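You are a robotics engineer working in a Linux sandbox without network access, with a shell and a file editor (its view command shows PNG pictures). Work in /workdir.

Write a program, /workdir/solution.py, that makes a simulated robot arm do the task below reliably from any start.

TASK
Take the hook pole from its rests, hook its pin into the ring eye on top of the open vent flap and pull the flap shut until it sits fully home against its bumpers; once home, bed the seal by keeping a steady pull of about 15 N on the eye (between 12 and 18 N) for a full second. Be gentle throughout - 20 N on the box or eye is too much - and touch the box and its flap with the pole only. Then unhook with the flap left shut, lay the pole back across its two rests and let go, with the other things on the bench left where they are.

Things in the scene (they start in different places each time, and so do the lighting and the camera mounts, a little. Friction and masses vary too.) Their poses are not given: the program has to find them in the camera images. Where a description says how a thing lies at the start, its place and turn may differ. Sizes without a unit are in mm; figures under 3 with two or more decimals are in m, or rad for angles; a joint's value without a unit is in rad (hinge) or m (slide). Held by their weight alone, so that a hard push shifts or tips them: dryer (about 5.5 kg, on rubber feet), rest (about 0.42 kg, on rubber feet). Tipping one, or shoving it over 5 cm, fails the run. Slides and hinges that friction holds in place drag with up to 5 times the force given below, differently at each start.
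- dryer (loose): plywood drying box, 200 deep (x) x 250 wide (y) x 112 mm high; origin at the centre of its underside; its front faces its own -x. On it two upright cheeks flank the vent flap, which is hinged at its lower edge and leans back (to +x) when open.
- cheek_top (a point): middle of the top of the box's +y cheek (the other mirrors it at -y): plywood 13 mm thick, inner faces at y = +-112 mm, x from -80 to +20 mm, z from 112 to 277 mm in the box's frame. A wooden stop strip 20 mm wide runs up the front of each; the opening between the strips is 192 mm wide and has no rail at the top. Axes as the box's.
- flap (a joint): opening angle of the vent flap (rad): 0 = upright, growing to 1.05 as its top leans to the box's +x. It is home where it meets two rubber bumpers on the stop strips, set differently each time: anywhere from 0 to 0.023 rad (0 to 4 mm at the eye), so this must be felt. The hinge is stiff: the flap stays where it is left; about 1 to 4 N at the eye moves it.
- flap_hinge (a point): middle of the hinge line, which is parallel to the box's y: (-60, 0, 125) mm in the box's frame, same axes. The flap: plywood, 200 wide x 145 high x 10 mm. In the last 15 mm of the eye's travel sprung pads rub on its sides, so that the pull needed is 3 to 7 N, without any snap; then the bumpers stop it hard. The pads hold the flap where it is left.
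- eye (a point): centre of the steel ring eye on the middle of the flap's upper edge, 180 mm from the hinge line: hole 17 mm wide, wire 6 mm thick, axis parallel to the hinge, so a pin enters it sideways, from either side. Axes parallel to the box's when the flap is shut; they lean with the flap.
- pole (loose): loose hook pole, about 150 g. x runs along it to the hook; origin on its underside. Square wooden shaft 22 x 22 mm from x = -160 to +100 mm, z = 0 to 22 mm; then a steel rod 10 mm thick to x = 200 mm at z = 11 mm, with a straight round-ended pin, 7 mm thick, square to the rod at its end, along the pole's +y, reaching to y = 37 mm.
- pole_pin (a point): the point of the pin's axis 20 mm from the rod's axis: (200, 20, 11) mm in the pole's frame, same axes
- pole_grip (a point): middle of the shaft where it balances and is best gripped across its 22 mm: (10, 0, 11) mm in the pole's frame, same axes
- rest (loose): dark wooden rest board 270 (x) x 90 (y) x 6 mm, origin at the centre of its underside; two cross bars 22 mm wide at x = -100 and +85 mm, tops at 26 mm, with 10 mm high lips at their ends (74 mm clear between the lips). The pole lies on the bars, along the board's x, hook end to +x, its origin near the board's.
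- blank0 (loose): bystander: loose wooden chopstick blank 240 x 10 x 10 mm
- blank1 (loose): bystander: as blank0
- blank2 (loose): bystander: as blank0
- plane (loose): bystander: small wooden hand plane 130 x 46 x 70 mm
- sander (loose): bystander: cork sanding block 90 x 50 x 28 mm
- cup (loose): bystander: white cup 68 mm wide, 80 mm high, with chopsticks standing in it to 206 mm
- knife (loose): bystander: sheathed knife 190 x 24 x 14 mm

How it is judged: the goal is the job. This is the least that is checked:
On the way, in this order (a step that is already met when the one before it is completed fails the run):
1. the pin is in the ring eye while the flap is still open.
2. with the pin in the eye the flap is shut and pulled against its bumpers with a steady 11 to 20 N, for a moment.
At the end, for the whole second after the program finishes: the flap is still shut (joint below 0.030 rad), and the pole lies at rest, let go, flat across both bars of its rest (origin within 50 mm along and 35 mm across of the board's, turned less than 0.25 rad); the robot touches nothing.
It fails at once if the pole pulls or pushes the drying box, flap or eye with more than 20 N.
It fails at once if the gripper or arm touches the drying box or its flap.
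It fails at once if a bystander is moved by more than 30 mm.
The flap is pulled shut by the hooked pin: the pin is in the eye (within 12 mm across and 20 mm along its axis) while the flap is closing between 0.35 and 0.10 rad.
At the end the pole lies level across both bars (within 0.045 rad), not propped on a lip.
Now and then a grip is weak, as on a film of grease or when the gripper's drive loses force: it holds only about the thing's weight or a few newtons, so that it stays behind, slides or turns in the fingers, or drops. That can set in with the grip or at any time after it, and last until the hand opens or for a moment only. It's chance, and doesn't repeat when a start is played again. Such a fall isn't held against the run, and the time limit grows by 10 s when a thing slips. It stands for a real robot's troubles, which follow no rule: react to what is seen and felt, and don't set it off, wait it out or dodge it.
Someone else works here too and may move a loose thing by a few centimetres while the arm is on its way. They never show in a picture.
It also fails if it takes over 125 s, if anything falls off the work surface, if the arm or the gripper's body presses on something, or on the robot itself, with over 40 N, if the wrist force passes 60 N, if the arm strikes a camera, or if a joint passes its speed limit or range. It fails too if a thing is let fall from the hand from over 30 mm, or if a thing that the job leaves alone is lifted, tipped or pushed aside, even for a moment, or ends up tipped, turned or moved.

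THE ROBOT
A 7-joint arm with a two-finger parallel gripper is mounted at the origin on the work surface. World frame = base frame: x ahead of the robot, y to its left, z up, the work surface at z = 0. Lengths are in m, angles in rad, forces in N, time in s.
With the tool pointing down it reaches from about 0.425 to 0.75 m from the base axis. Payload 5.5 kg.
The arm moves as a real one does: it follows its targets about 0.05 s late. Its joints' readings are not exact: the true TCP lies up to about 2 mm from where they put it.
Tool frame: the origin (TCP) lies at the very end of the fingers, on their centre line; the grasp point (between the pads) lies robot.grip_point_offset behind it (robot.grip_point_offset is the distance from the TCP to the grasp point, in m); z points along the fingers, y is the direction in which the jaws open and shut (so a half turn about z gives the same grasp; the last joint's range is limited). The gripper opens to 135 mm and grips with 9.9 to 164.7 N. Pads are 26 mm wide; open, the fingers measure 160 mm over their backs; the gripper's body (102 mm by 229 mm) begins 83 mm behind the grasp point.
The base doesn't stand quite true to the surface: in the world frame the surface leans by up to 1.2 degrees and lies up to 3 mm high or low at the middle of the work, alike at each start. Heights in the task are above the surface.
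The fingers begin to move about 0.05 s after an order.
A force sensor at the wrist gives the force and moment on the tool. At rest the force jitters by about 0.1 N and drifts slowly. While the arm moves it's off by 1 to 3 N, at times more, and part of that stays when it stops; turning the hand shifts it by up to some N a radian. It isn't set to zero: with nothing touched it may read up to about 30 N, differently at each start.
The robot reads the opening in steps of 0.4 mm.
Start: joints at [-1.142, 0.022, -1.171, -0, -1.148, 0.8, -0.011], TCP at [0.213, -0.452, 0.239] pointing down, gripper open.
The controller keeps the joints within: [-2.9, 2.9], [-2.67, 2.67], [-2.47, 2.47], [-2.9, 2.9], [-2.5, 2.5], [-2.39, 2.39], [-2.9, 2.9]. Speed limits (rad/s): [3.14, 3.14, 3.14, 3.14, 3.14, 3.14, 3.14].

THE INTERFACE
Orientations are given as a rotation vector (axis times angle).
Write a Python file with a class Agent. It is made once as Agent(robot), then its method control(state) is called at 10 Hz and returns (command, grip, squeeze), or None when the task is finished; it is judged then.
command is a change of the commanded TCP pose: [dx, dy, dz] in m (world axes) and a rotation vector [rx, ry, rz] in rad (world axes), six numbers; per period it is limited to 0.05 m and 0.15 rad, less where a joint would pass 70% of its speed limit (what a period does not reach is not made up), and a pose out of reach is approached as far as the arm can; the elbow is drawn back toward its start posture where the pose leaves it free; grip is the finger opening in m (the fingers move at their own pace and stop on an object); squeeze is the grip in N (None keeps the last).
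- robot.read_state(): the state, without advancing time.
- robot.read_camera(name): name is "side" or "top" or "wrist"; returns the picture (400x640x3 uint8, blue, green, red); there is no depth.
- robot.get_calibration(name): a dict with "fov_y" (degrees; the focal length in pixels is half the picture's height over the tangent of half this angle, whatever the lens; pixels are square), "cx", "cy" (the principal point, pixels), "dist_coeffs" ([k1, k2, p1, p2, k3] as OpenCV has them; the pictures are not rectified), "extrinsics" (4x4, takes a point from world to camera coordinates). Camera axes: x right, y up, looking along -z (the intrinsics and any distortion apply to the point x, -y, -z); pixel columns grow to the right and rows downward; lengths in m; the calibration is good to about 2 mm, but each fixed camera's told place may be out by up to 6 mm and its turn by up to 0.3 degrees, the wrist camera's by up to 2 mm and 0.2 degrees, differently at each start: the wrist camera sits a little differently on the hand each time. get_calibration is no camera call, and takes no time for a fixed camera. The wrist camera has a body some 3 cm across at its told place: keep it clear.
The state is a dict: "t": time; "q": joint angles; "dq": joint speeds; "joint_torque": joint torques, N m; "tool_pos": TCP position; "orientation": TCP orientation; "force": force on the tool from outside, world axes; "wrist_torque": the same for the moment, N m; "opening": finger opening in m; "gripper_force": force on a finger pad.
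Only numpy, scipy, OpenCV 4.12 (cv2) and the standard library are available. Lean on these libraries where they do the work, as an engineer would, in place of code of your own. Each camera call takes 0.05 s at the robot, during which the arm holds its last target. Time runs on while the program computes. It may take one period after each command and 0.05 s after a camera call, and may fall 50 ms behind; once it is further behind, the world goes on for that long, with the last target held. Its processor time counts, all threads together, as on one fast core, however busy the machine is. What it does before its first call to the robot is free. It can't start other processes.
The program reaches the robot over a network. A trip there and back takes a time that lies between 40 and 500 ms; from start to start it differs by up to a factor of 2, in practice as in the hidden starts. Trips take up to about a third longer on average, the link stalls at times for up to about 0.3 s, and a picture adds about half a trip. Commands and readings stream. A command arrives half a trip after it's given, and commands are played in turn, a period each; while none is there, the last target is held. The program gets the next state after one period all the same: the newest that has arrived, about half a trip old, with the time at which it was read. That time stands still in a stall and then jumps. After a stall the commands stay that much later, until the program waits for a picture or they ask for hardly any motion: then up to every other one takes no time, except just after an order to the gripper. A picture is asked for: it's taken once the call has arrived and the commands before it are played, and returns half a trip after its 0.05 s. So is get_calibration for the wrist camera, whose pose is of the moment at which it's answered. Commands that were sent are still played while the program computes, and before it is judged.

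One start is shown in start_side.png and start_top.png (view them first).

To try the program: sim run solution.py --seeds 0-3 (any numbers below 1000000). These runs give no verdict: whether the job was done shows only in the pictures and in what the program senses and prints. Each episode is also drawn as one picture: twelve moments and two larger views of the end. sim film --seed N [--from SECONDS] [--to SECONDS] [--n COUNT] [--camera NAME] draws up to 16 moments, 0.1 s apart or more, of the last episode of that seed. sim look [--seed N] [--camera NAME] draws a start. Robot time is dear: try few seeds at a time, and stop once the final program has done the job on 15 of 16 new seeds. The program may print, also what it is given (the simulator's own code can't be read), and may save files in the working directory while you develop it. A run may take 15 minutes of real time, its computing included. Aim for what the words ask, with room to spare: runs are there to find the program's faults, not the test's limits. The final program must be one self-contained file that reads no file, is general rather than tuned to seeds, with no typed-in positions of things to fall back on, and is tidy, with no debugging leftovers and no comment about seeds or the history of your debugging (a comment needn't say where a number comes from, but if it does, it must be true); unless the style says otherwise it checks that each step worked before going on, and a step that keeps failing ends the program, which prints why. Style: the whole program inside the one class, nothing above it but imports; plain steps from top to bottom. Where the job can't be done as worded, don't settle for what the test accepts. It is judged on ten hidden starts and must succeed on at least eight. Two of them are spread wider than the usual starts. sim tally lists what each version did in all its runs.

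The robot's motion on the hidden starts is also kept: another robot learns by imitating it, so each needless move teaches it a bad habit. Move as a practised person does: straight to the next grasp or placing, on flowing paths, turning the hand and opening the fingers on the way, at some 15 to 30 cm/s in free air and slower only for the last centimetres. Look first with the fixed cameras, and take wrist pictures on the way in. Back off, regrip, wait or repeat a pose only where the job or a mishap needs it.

View /workdir/start_side.png

View /workdir/start_top.png

```bash
cd /workdir; ls -la; sim --help; sim run --help; sim look --help; sim film --help; nproc; python3 -V
```

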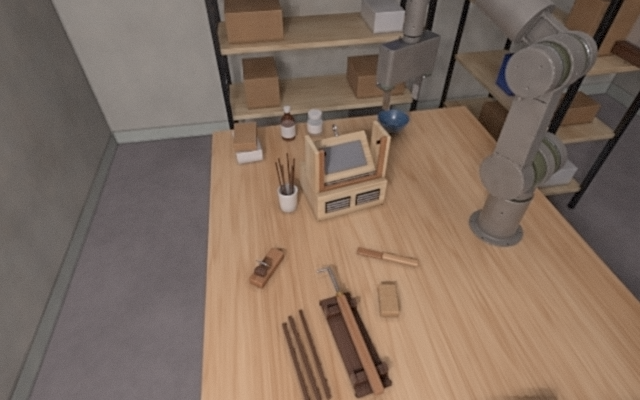

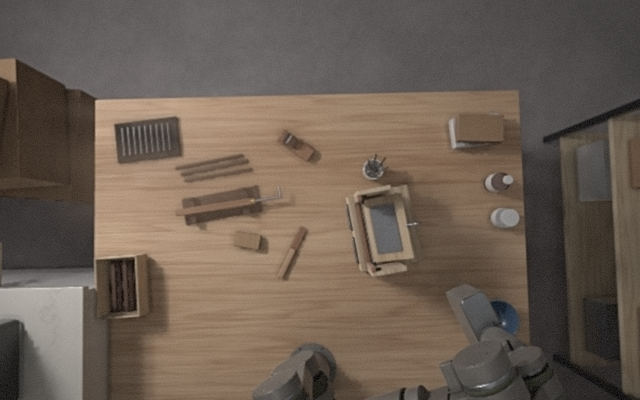

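```text
total 688
drwxr-xr-x  3 agent agent   4096 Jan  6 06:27 .
drwxr-xr-x 23 root  root    4096 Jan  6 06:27 ..
drwxr-xr-x  2 agent agent   4096 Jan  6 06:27 pics
-rw-r--r--  1 agent agent 336204 Jan  1  1970 start_side.png
-rw-r--r--  1 agent agent 350773 Jan  1  1970 start_top.png
usage: sim [-h] {run,look,film,tally} ...

positional arguments:
  {run,look,film,tally}

options:
  -h, --help            show this help message and exit
usage: sim run [-h] [--seeds SEEDS] [--film] program

positional arguments:
  program

options:
  -h, --help     show this help message and exit
  --seeds SEEDS
  --film
usage: sim look [-h] [--seed SEED] [--camera CAMERA]

options:
  -h, --help       show this help message and exit
  --seed SEED
  --camera CAMERA
usage: sim film [-h] [--seed SEED] [--from START] [--to STOP] [--n N]
                [--camera CAMERA]

options:
  -h, --help       show this help message and exit
  --seed SEED
  --from START
  --to STOP
  --n N
  --camera CAMERA
4
Python 3.13.15
```

```bash
cd /workdir; mkdir -p data; cat > grab.py <<'E'
import numpy as np, cv2, pickle, time, os
class Agent:
    def __init__(s, robot):
        s.r=robot
        d={}
        st=robot.read_state()
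        for n in ['side','top','wrist']:
            d[n]=(robot.read_camera(n),robot.get_calibration(n))
            print(n,d[n][1], robot.read_state()['t'])
        d['state']=st
        print(st, robot.grip_point_offset, [a for a in dir(robot) if a[0]!='_'])
        k=len(os.listdir('/workdir/data'))
        pickle.dump(d,open(f'/workdir/data/s{k}.pkl','wb'))
    def control(s,state):
        return None
E
sim run grab.py --seeds 0-1; ls data pics; sim look --seed 2; sim tally
```

```text
seed 0: ran (2.48 s)
  peaks (forces smoothed over 0.04 s; joint_speed as a share of its limit): {'wrist_N': 0.04, 'joint_speed': 0.0}
  printed:
    side {'fov_y': 55.033920423778284, 'cx': 316.7264196968421, 'cy': 193.42123923692, 'dist_coeffs': array([0.02071605, 0.        , 0.        , 0.        , 0.        ]), 'extrinsics': array([[-0.98764368,  0.15335384,  0.03228884,  0.5934883 ],
           [-0.08557497, -0.70033785,  0.70866341, -0.11989263],
           [ 0.13128935,  0.69714382,  0.7048075 , -1.29252475],
           [ 0.        ,  0.        ,  0.        ,  1.        ]])} 0.225
    top {'fov_y': 47.245395202242264, 'cx': 322.648171907977, 'cy': 199.6154477094354, 'dist_coeffs': array([-0.00466795,  0.        ,  0.        ,  0.        ,  0.        ]), 'extrinsics': array([[-0.00743894, -0.99988656, -0.01309681, -0.06342773],
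           [ 0.99843828, -0.00815208,  0.05526799, -0.60409381],
           [-0.05536849, -0.01266522,  0.99838566, -1.56369275],
           [ 0.        ,  0.        ,  0.        ,  1.        ]])} 0.5833
    wrist {'fov_y': 68.0342435936255, 'cx': 325.397461726263, 'cy': 192.61668361219282, 'dist_coeffs': array([-0.05036068,  0.        ,  0.        ,  0.        ,  0.        ]), 'extrinsics': array([[ 9.04934077e-01,  4.25551755e-01, -1.39983569e-04,
             2.12632942e-02],
           [-4.06120228e-01,  8.63514656e-01, -2.99013042e-01,
             5.15328487e-01],
           [-1.27124647e-01,  2.70643941e-01,  9.54249014e-01,
            -2.91931775e-01],
           [ 0.00000000e+00,  0.00000000e+00,  0.00000000e+00,
             1.00000000e+00]])} 1.0833
    {'t': 0.0, 'q': array([-1.14240506e+00,  2.29733045e-02, -1.17156846e+00,  7.09948251e-05,
           -1.14816036e+00,  8.00202102e-01, -1.13951400e-02]), 'dq': array([-1.07202099e-03, -4.97304208e-04, -9.17296134e-04, -8.55515027e-05,
            5.73115272e-05,  9.36664438e-04,  1.32867182e-04]), 'joint_torque': array([  0.11850299, -39.41270058,  39.59049778,  -1.61802141,
             6.00205069,  -0.11881806,   0.05860065]), 'tool_pos': array([ 0.21274733, -0.4520766 ,  0.23796526]), 'orientation': array([-1.68279348e+00, -2.65162766e+00, -1.21020188e-03]), 'force': array([  4.12233869,   7.68318357, -12.85402537]), 'wrist_torque': array([ 0.27922477, -0.26412089, -0.06960165]), 'gripper_force': 0.0, 'opening': 0.135343} 0.0115 ['IKError', 'get_calibration', 'grip_point_offset', 'read_camera', 'read_state']
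seed 1: ran (3.27 s)
  peaks (forces smoothed over 0.04 s; joint_speed as a share of its limit): {'wrist_N': 0.04, 'joint_speed': 0.0}
  printed:
    side {'fov_y': 55.033920423778284, 'cx': 316.7264196968421, 'cy': 193.42123923692, 'dist_coeffs': array([0.02071605, 0.        , 0.        , 0.        , 0.        ]), 'extrinsics': array([[-9.82200601e-01,  1.87831216e-01,  1.18871821e-03,
             5.91884951e-01],
           [-1.32456643e-01, -6.97097161e-01,  7.04635214e-01,
            -8.38542409e-02],
           [ 1.33181141e-01,  6.91935678e-01,  7.09568743e-01,
            -1.31492395e+00],
           [ 0.00000000e+00,  0.00000000e+00,  0.00000000e+00,
             1.00000000e+00]])} 0.35
    top {'fov_y': 47.245395202242264, 'cx': 322.648171907977, 'cy': 199.6154477094354, 'dist_coeffs': array([-0.00466795,  0.        ,  0.        ,  0.        ,  0.        ]), 'extrinsics': array([[-0.02029438, -0.9996419 , -0.01744162, -0.03956281],
           [ 0.99779843, -0.02135248,  0.06278827, -0.60087886],
           [-0.0631382 , -0.01612897,  0.99787445, -1.58150941],
           [ 0.        ,  0.        ,  0.        ,  1.        ]])} 0.9167
    wrist {'fov_y': 68.0342435936255, 'cx': 325.397461726263, 'cy': 192.61668361219282, 'dist_coeffs': array([-0.05036068,  0.        ,  0.        ,  0.        ,  0.        ]), 'extrinsics': array([[ 9.04934201e-01,  4.25551491e-01, -1.40067086e-04,
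             2.12621211e-02],
           [-4.06119978e-01,  8.63514720e-01, -2.99013198e-01,
             5.15328522e-01],
           [-1.27124562e-01,  2.70644153e-01,  9.54248965e-01,
            -2.91930947e-01],
           [ 0.00000000e+00,  0.00000000e+00,  0.00000000e+00,
             1.00000000e+00]])} 1.825
    {'t': 0.0, 'q': array([-1.14240198e+00,  2.29761262e-02, -1.17157276e+00,  6.79300709e-05,
           -1.14815949e+00,  8.00210246e-01, -1.14012258e-02]), 'dq': array([-0.00092422, -0.00012195,  0.00101099,  0.0007888 ,  0.00018418,
            0.00016949,  0.00042243]), 'joint_torque': array([  0.12707281, -39.34893296,  39.6211532 ,  -1.54211317,
             6.05885409,  -0.09432682,   0.05760222]), 'tool_pos': array([ 0.2127454 , -0.45207242,  0.23796187]), 'orientation': array([-1.68277553e+00, -2.65162292e+00, -1.21877303e-03]), 'force': array([ 1.07786069, -7.49568516, -3.31920024]), 'wrist_torque': array([-0.09073269, -0.01875042,  0.00141499]), 'gripper_force': 0.0, 'opening': 0.135343} 0.0115 ['IKError', 'get_calibration', 'grip_point_offset', 'read_camera', 'read_state']
2 run
data:
s0.pkl
s1.pkl

pics:
picture: /workdir/pics/look_1.png
version 1, grab.py: 2 runs, on seeds 0-1; peak wrist force 0 N, highest fall 0 mm, largest shift of a thing to be left alone 0 mm
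The program as it stands hasn't run.
```

```bash
cd /workdir; sed -i '/print(/d' grab.py; sim run grab.py --seeds 2-9 | grep seed; python3 -c "
import pickle,cv2,numpy as np
D=[pickle.load(open(f'data/s{k}.pkl','rb')) for k in range(10)]
for n in ['top','side']:
  im=[d[n][0] for d in D]
  cv2.imwrite(f'm_{n}.png',np.vstack([np.hstack(im[i:i+3]) for i in (0,3,6)]))
cv2.imwrite('w.png',D[0]['wrist'][0])
from scipy.spatial.transform import Rotation as R
for d in D:
  s=d['state'];T=np.eye(4);T[:3,:3]=R.from_rotvec(s['orientation']).as_matrix();T[:3,3]=s['tool_pos']
  print(np.linalg.inv(d['top'][1]['extrinsics'])[:3,3],np.linalg.inv(d['side'][1]['extrinsics'])[:3,3])
print(T);print(np.linalg.inv(T)@np.linalg.inv(d['wrist'][1]['extrinsics']))
"
```

View /workdir/m_top.png

View /workdir/m_side.png

View /workdir/w.png

```text
seed 2: ran (3.25 s)
seed 3: ran (3.03 s)
seed 4: ran (2.53 s)
seed 5: ran (3.51 s)
seed 6: ran (3.32 s)
seed 7: ran (2.98 s)
seed 8: ran (3.28 s)
seed 9: ran (2.82 s)
[ 0.51609924 -0.08814967  1.59372477] [0.74558989 0.72609658 0.97678161]
[ 0.49889942 -0.07788702  1.61518594] [0.74536578 0.74021377 0.99141201]
[ 0.51040587 -0.06100969  1.62057675] [0.74195334 0.74382711 1.01327505]
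[ 0.5000028  -0.09103781  1.61836791] [0.76120394 0.71286322 1.00533102]
[ 0.52344558 -0.07781806  1.62105442] [0.72515097 0.74993611 0.97811923]
[ 0.50872419 -0.06591386  1.60627881] [0.72847073 0.73682199 0.99705214]
[ 0.49546486 -0.08708047  1.59911428] [0.72744479 0.72153786 0.99741649]
[ 0.53079047 -0.06936055  1.61072554] [0.76074032 0.72718757 1.01519089]
[ 0.53591996 -0.09194116  1.60791706] [0.74593292 0.72646533 0.99004633]
[ 0.50933177 -0.07864985  1.61971752] [0.75903014 0.74229672 0.99949891]
[[-4.25781376e-01  9.04825942e-01 -4.84397231e-04  2.12750877e-01]
 [ 9.04825109e-01  4.25781642e-01  1.23120089e-03 -4.52069562e-01]
 [ 1.32026996e-03  8.59276320e-05 -9.99999125e-01  2.37966017e-01]
 [ 0.00000000e+00  0.00000000e+00  0.00000000e+00  1.00000000e+00]]
[[-2.54483651e-04  9.53853480e-01  3.00272333e-01  9.54335729e-02]
 [ 9.99999942e-01  1.74948578e-04  2.91762901e-04 -2.13067717e-02]
 [ 2.25766841e-04  3.00272390e-01 -9.53853469e-01 -1.94576349e-01]
 [ 0.00000000e+00  0.00000000e+00  0.00000000e+00  1.00000000e+00]]
```

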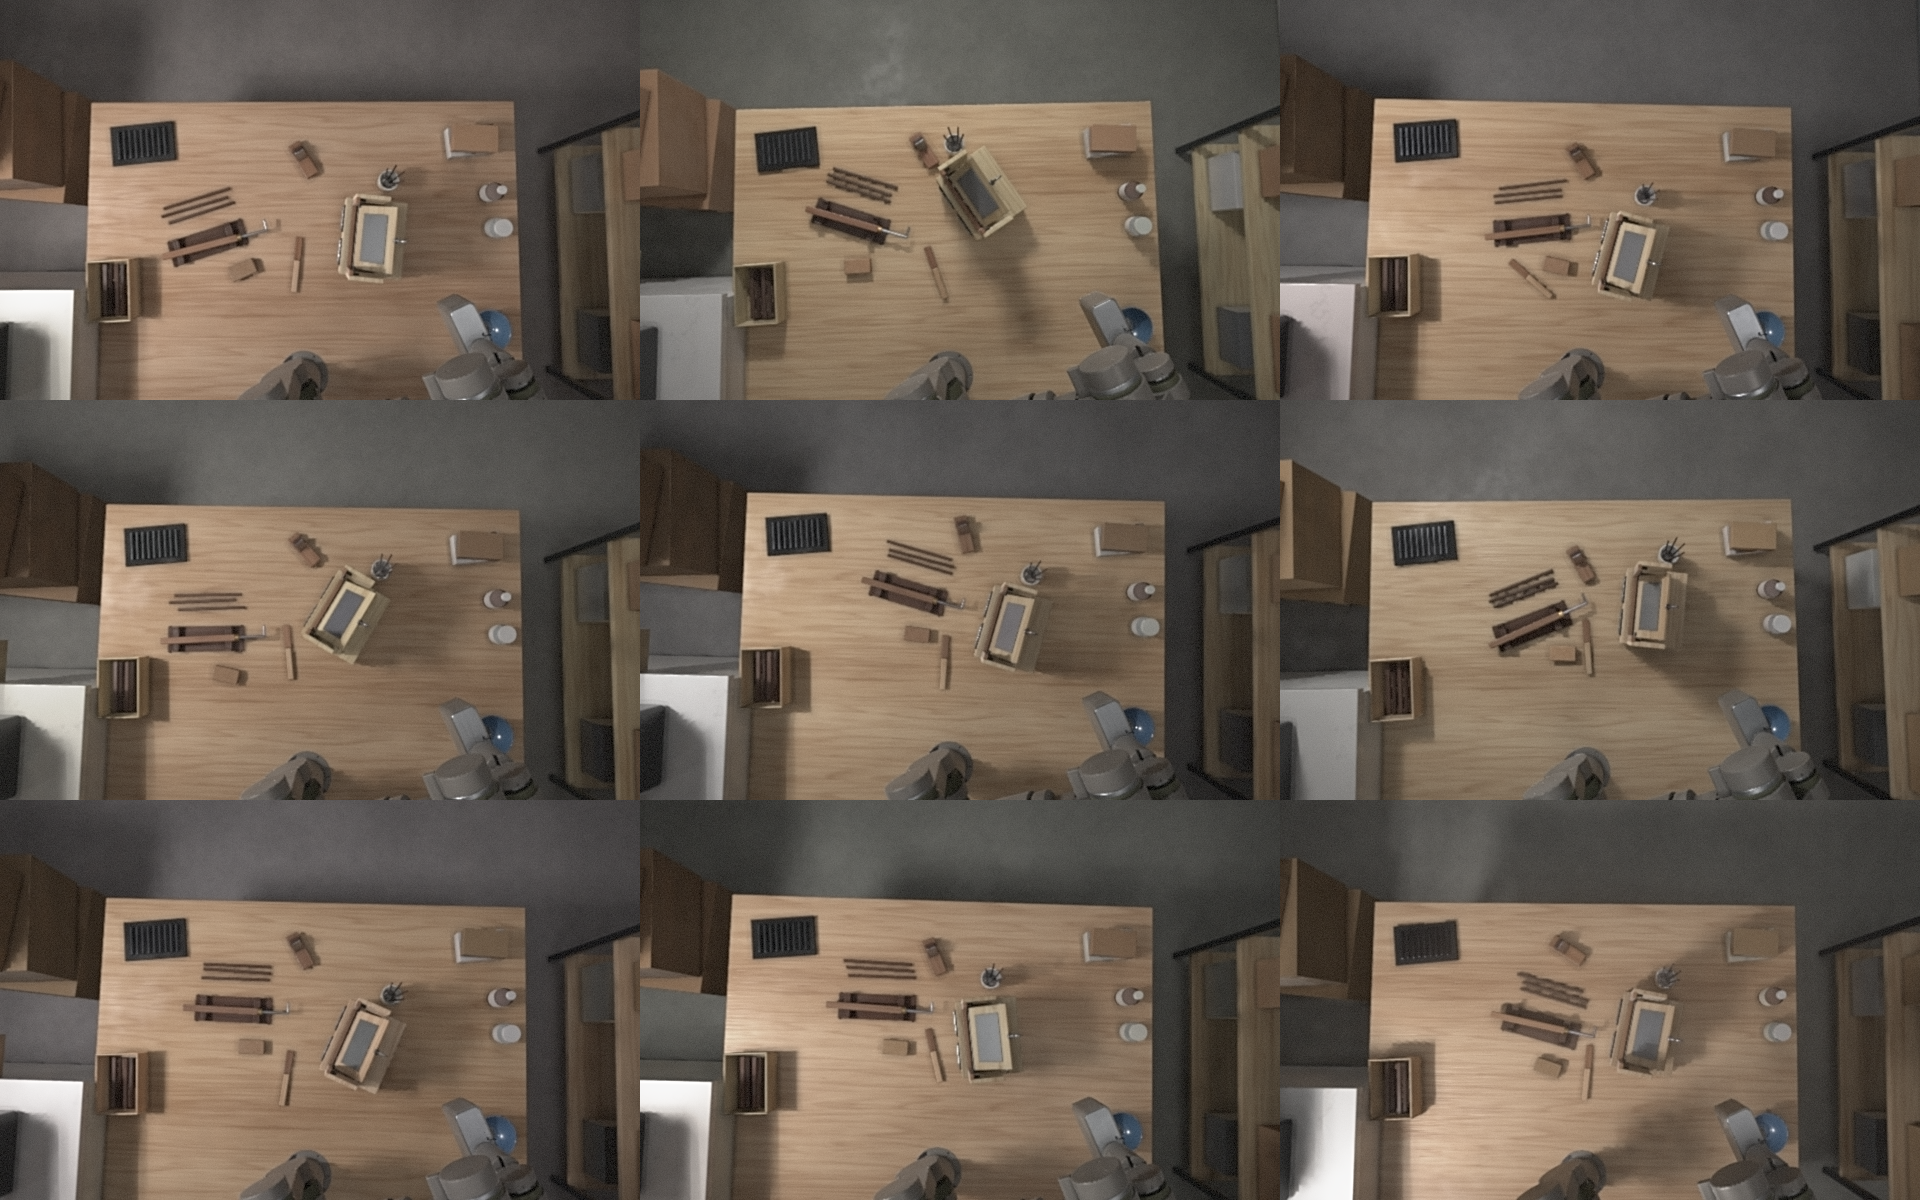

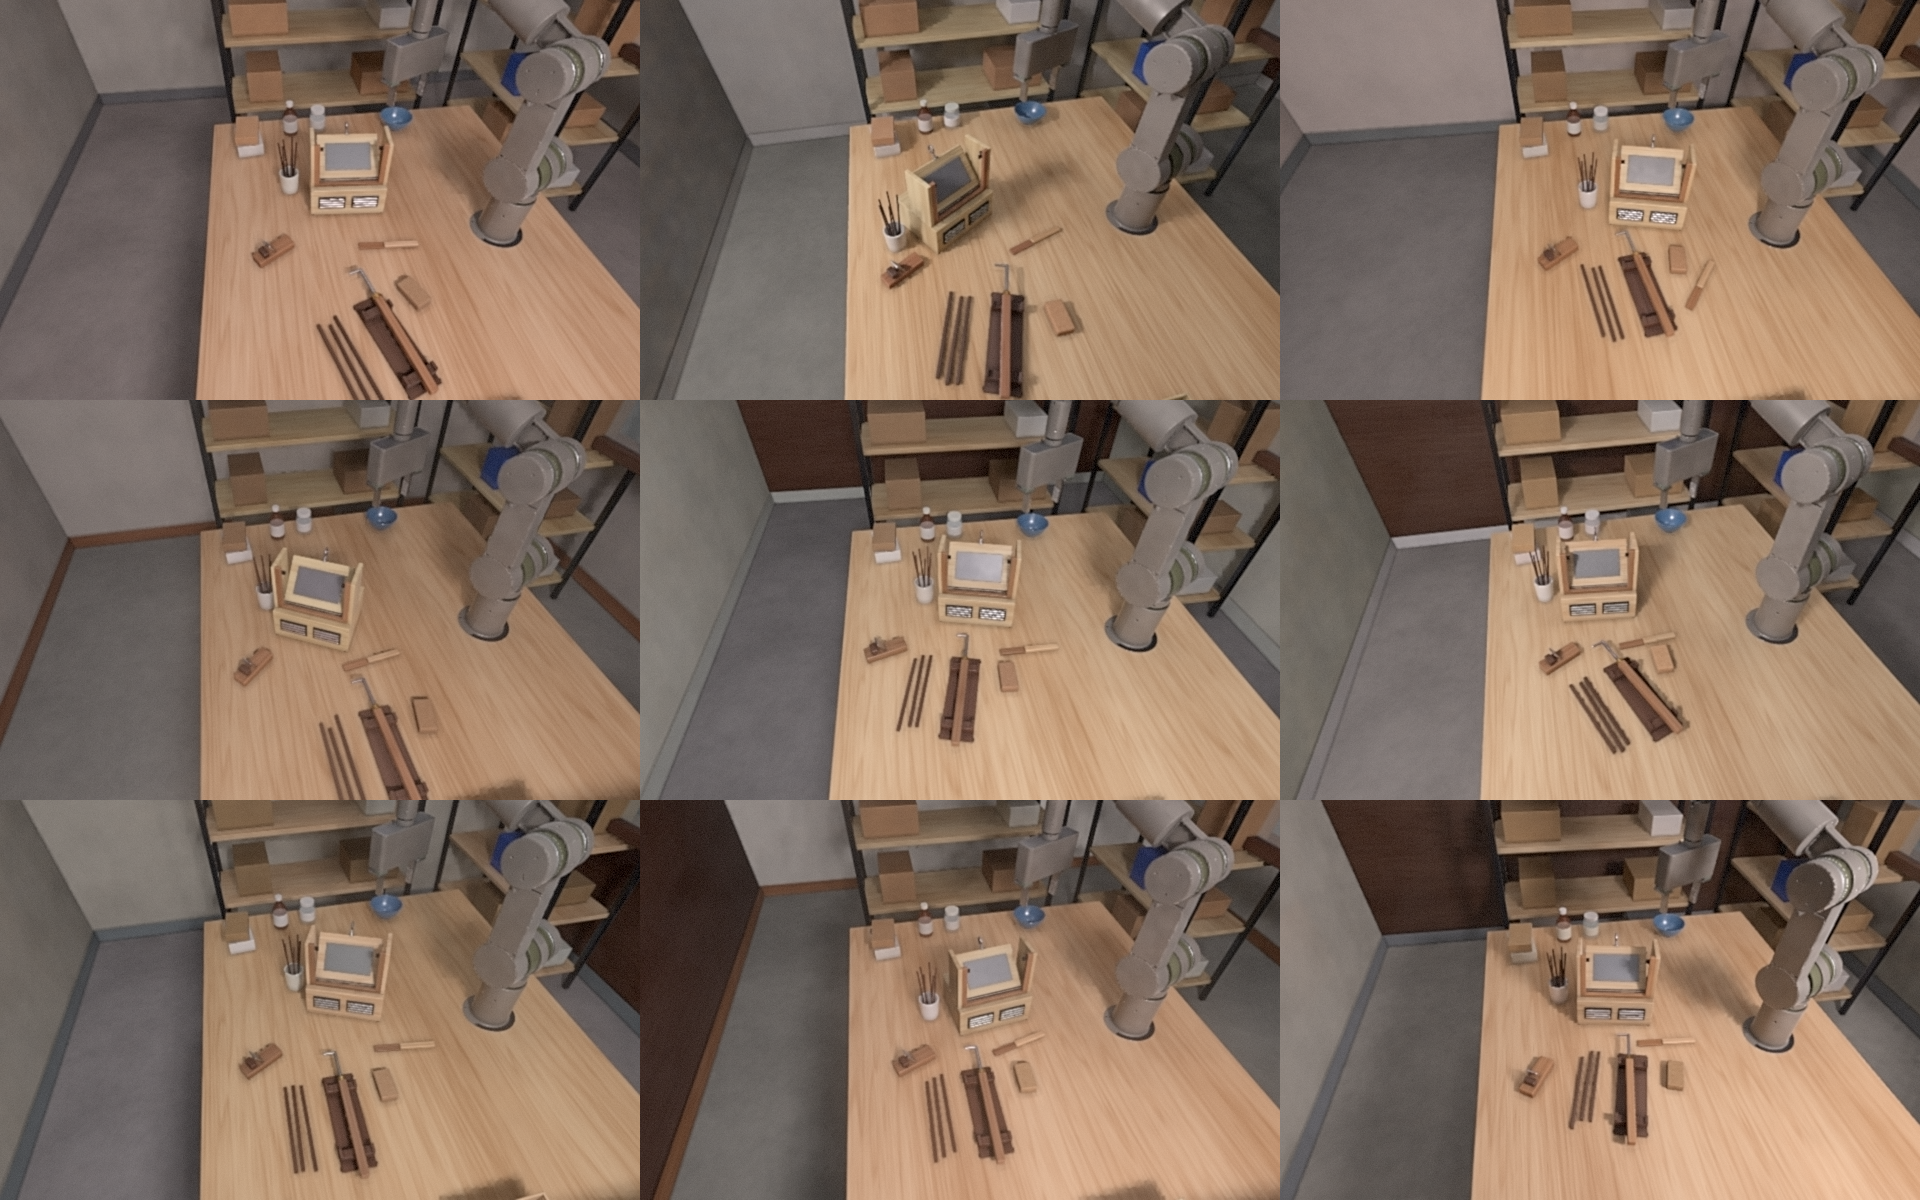

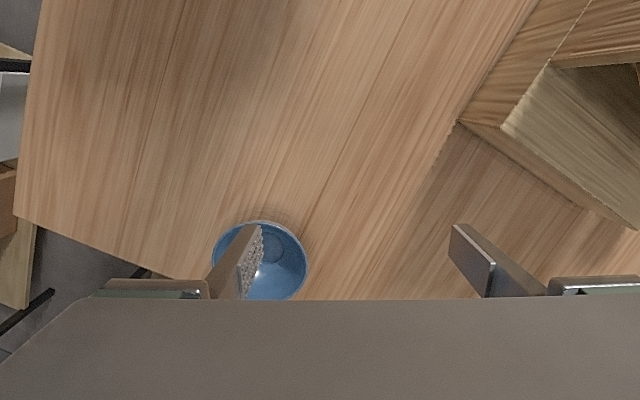

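```bash
cd /workdir; python3 -c "
import pickle,cv2,numpy as np
D=[pickle.load(open(f'data/s{k}.pkl','rb')) for k in range(10)]
c=lambda k,n,x,y,w=140,h=140:cv2.resize(D[k][n][0][y:y+h,x:x+w],None,fx=4.5,fy=4.5,interpolation=cv2.INTER_CUBIC)
cv2.imwrite('z.png',np.vstack([np.hstack([c(0,'top',305,170),c(1,'top',275,125),c(0,'top',150,170)]),np.hstack([c(0,'side',280,100),c(1,'side',240,125),c(0,'side',320,255)])]))
"
```

View /workdir/z.png

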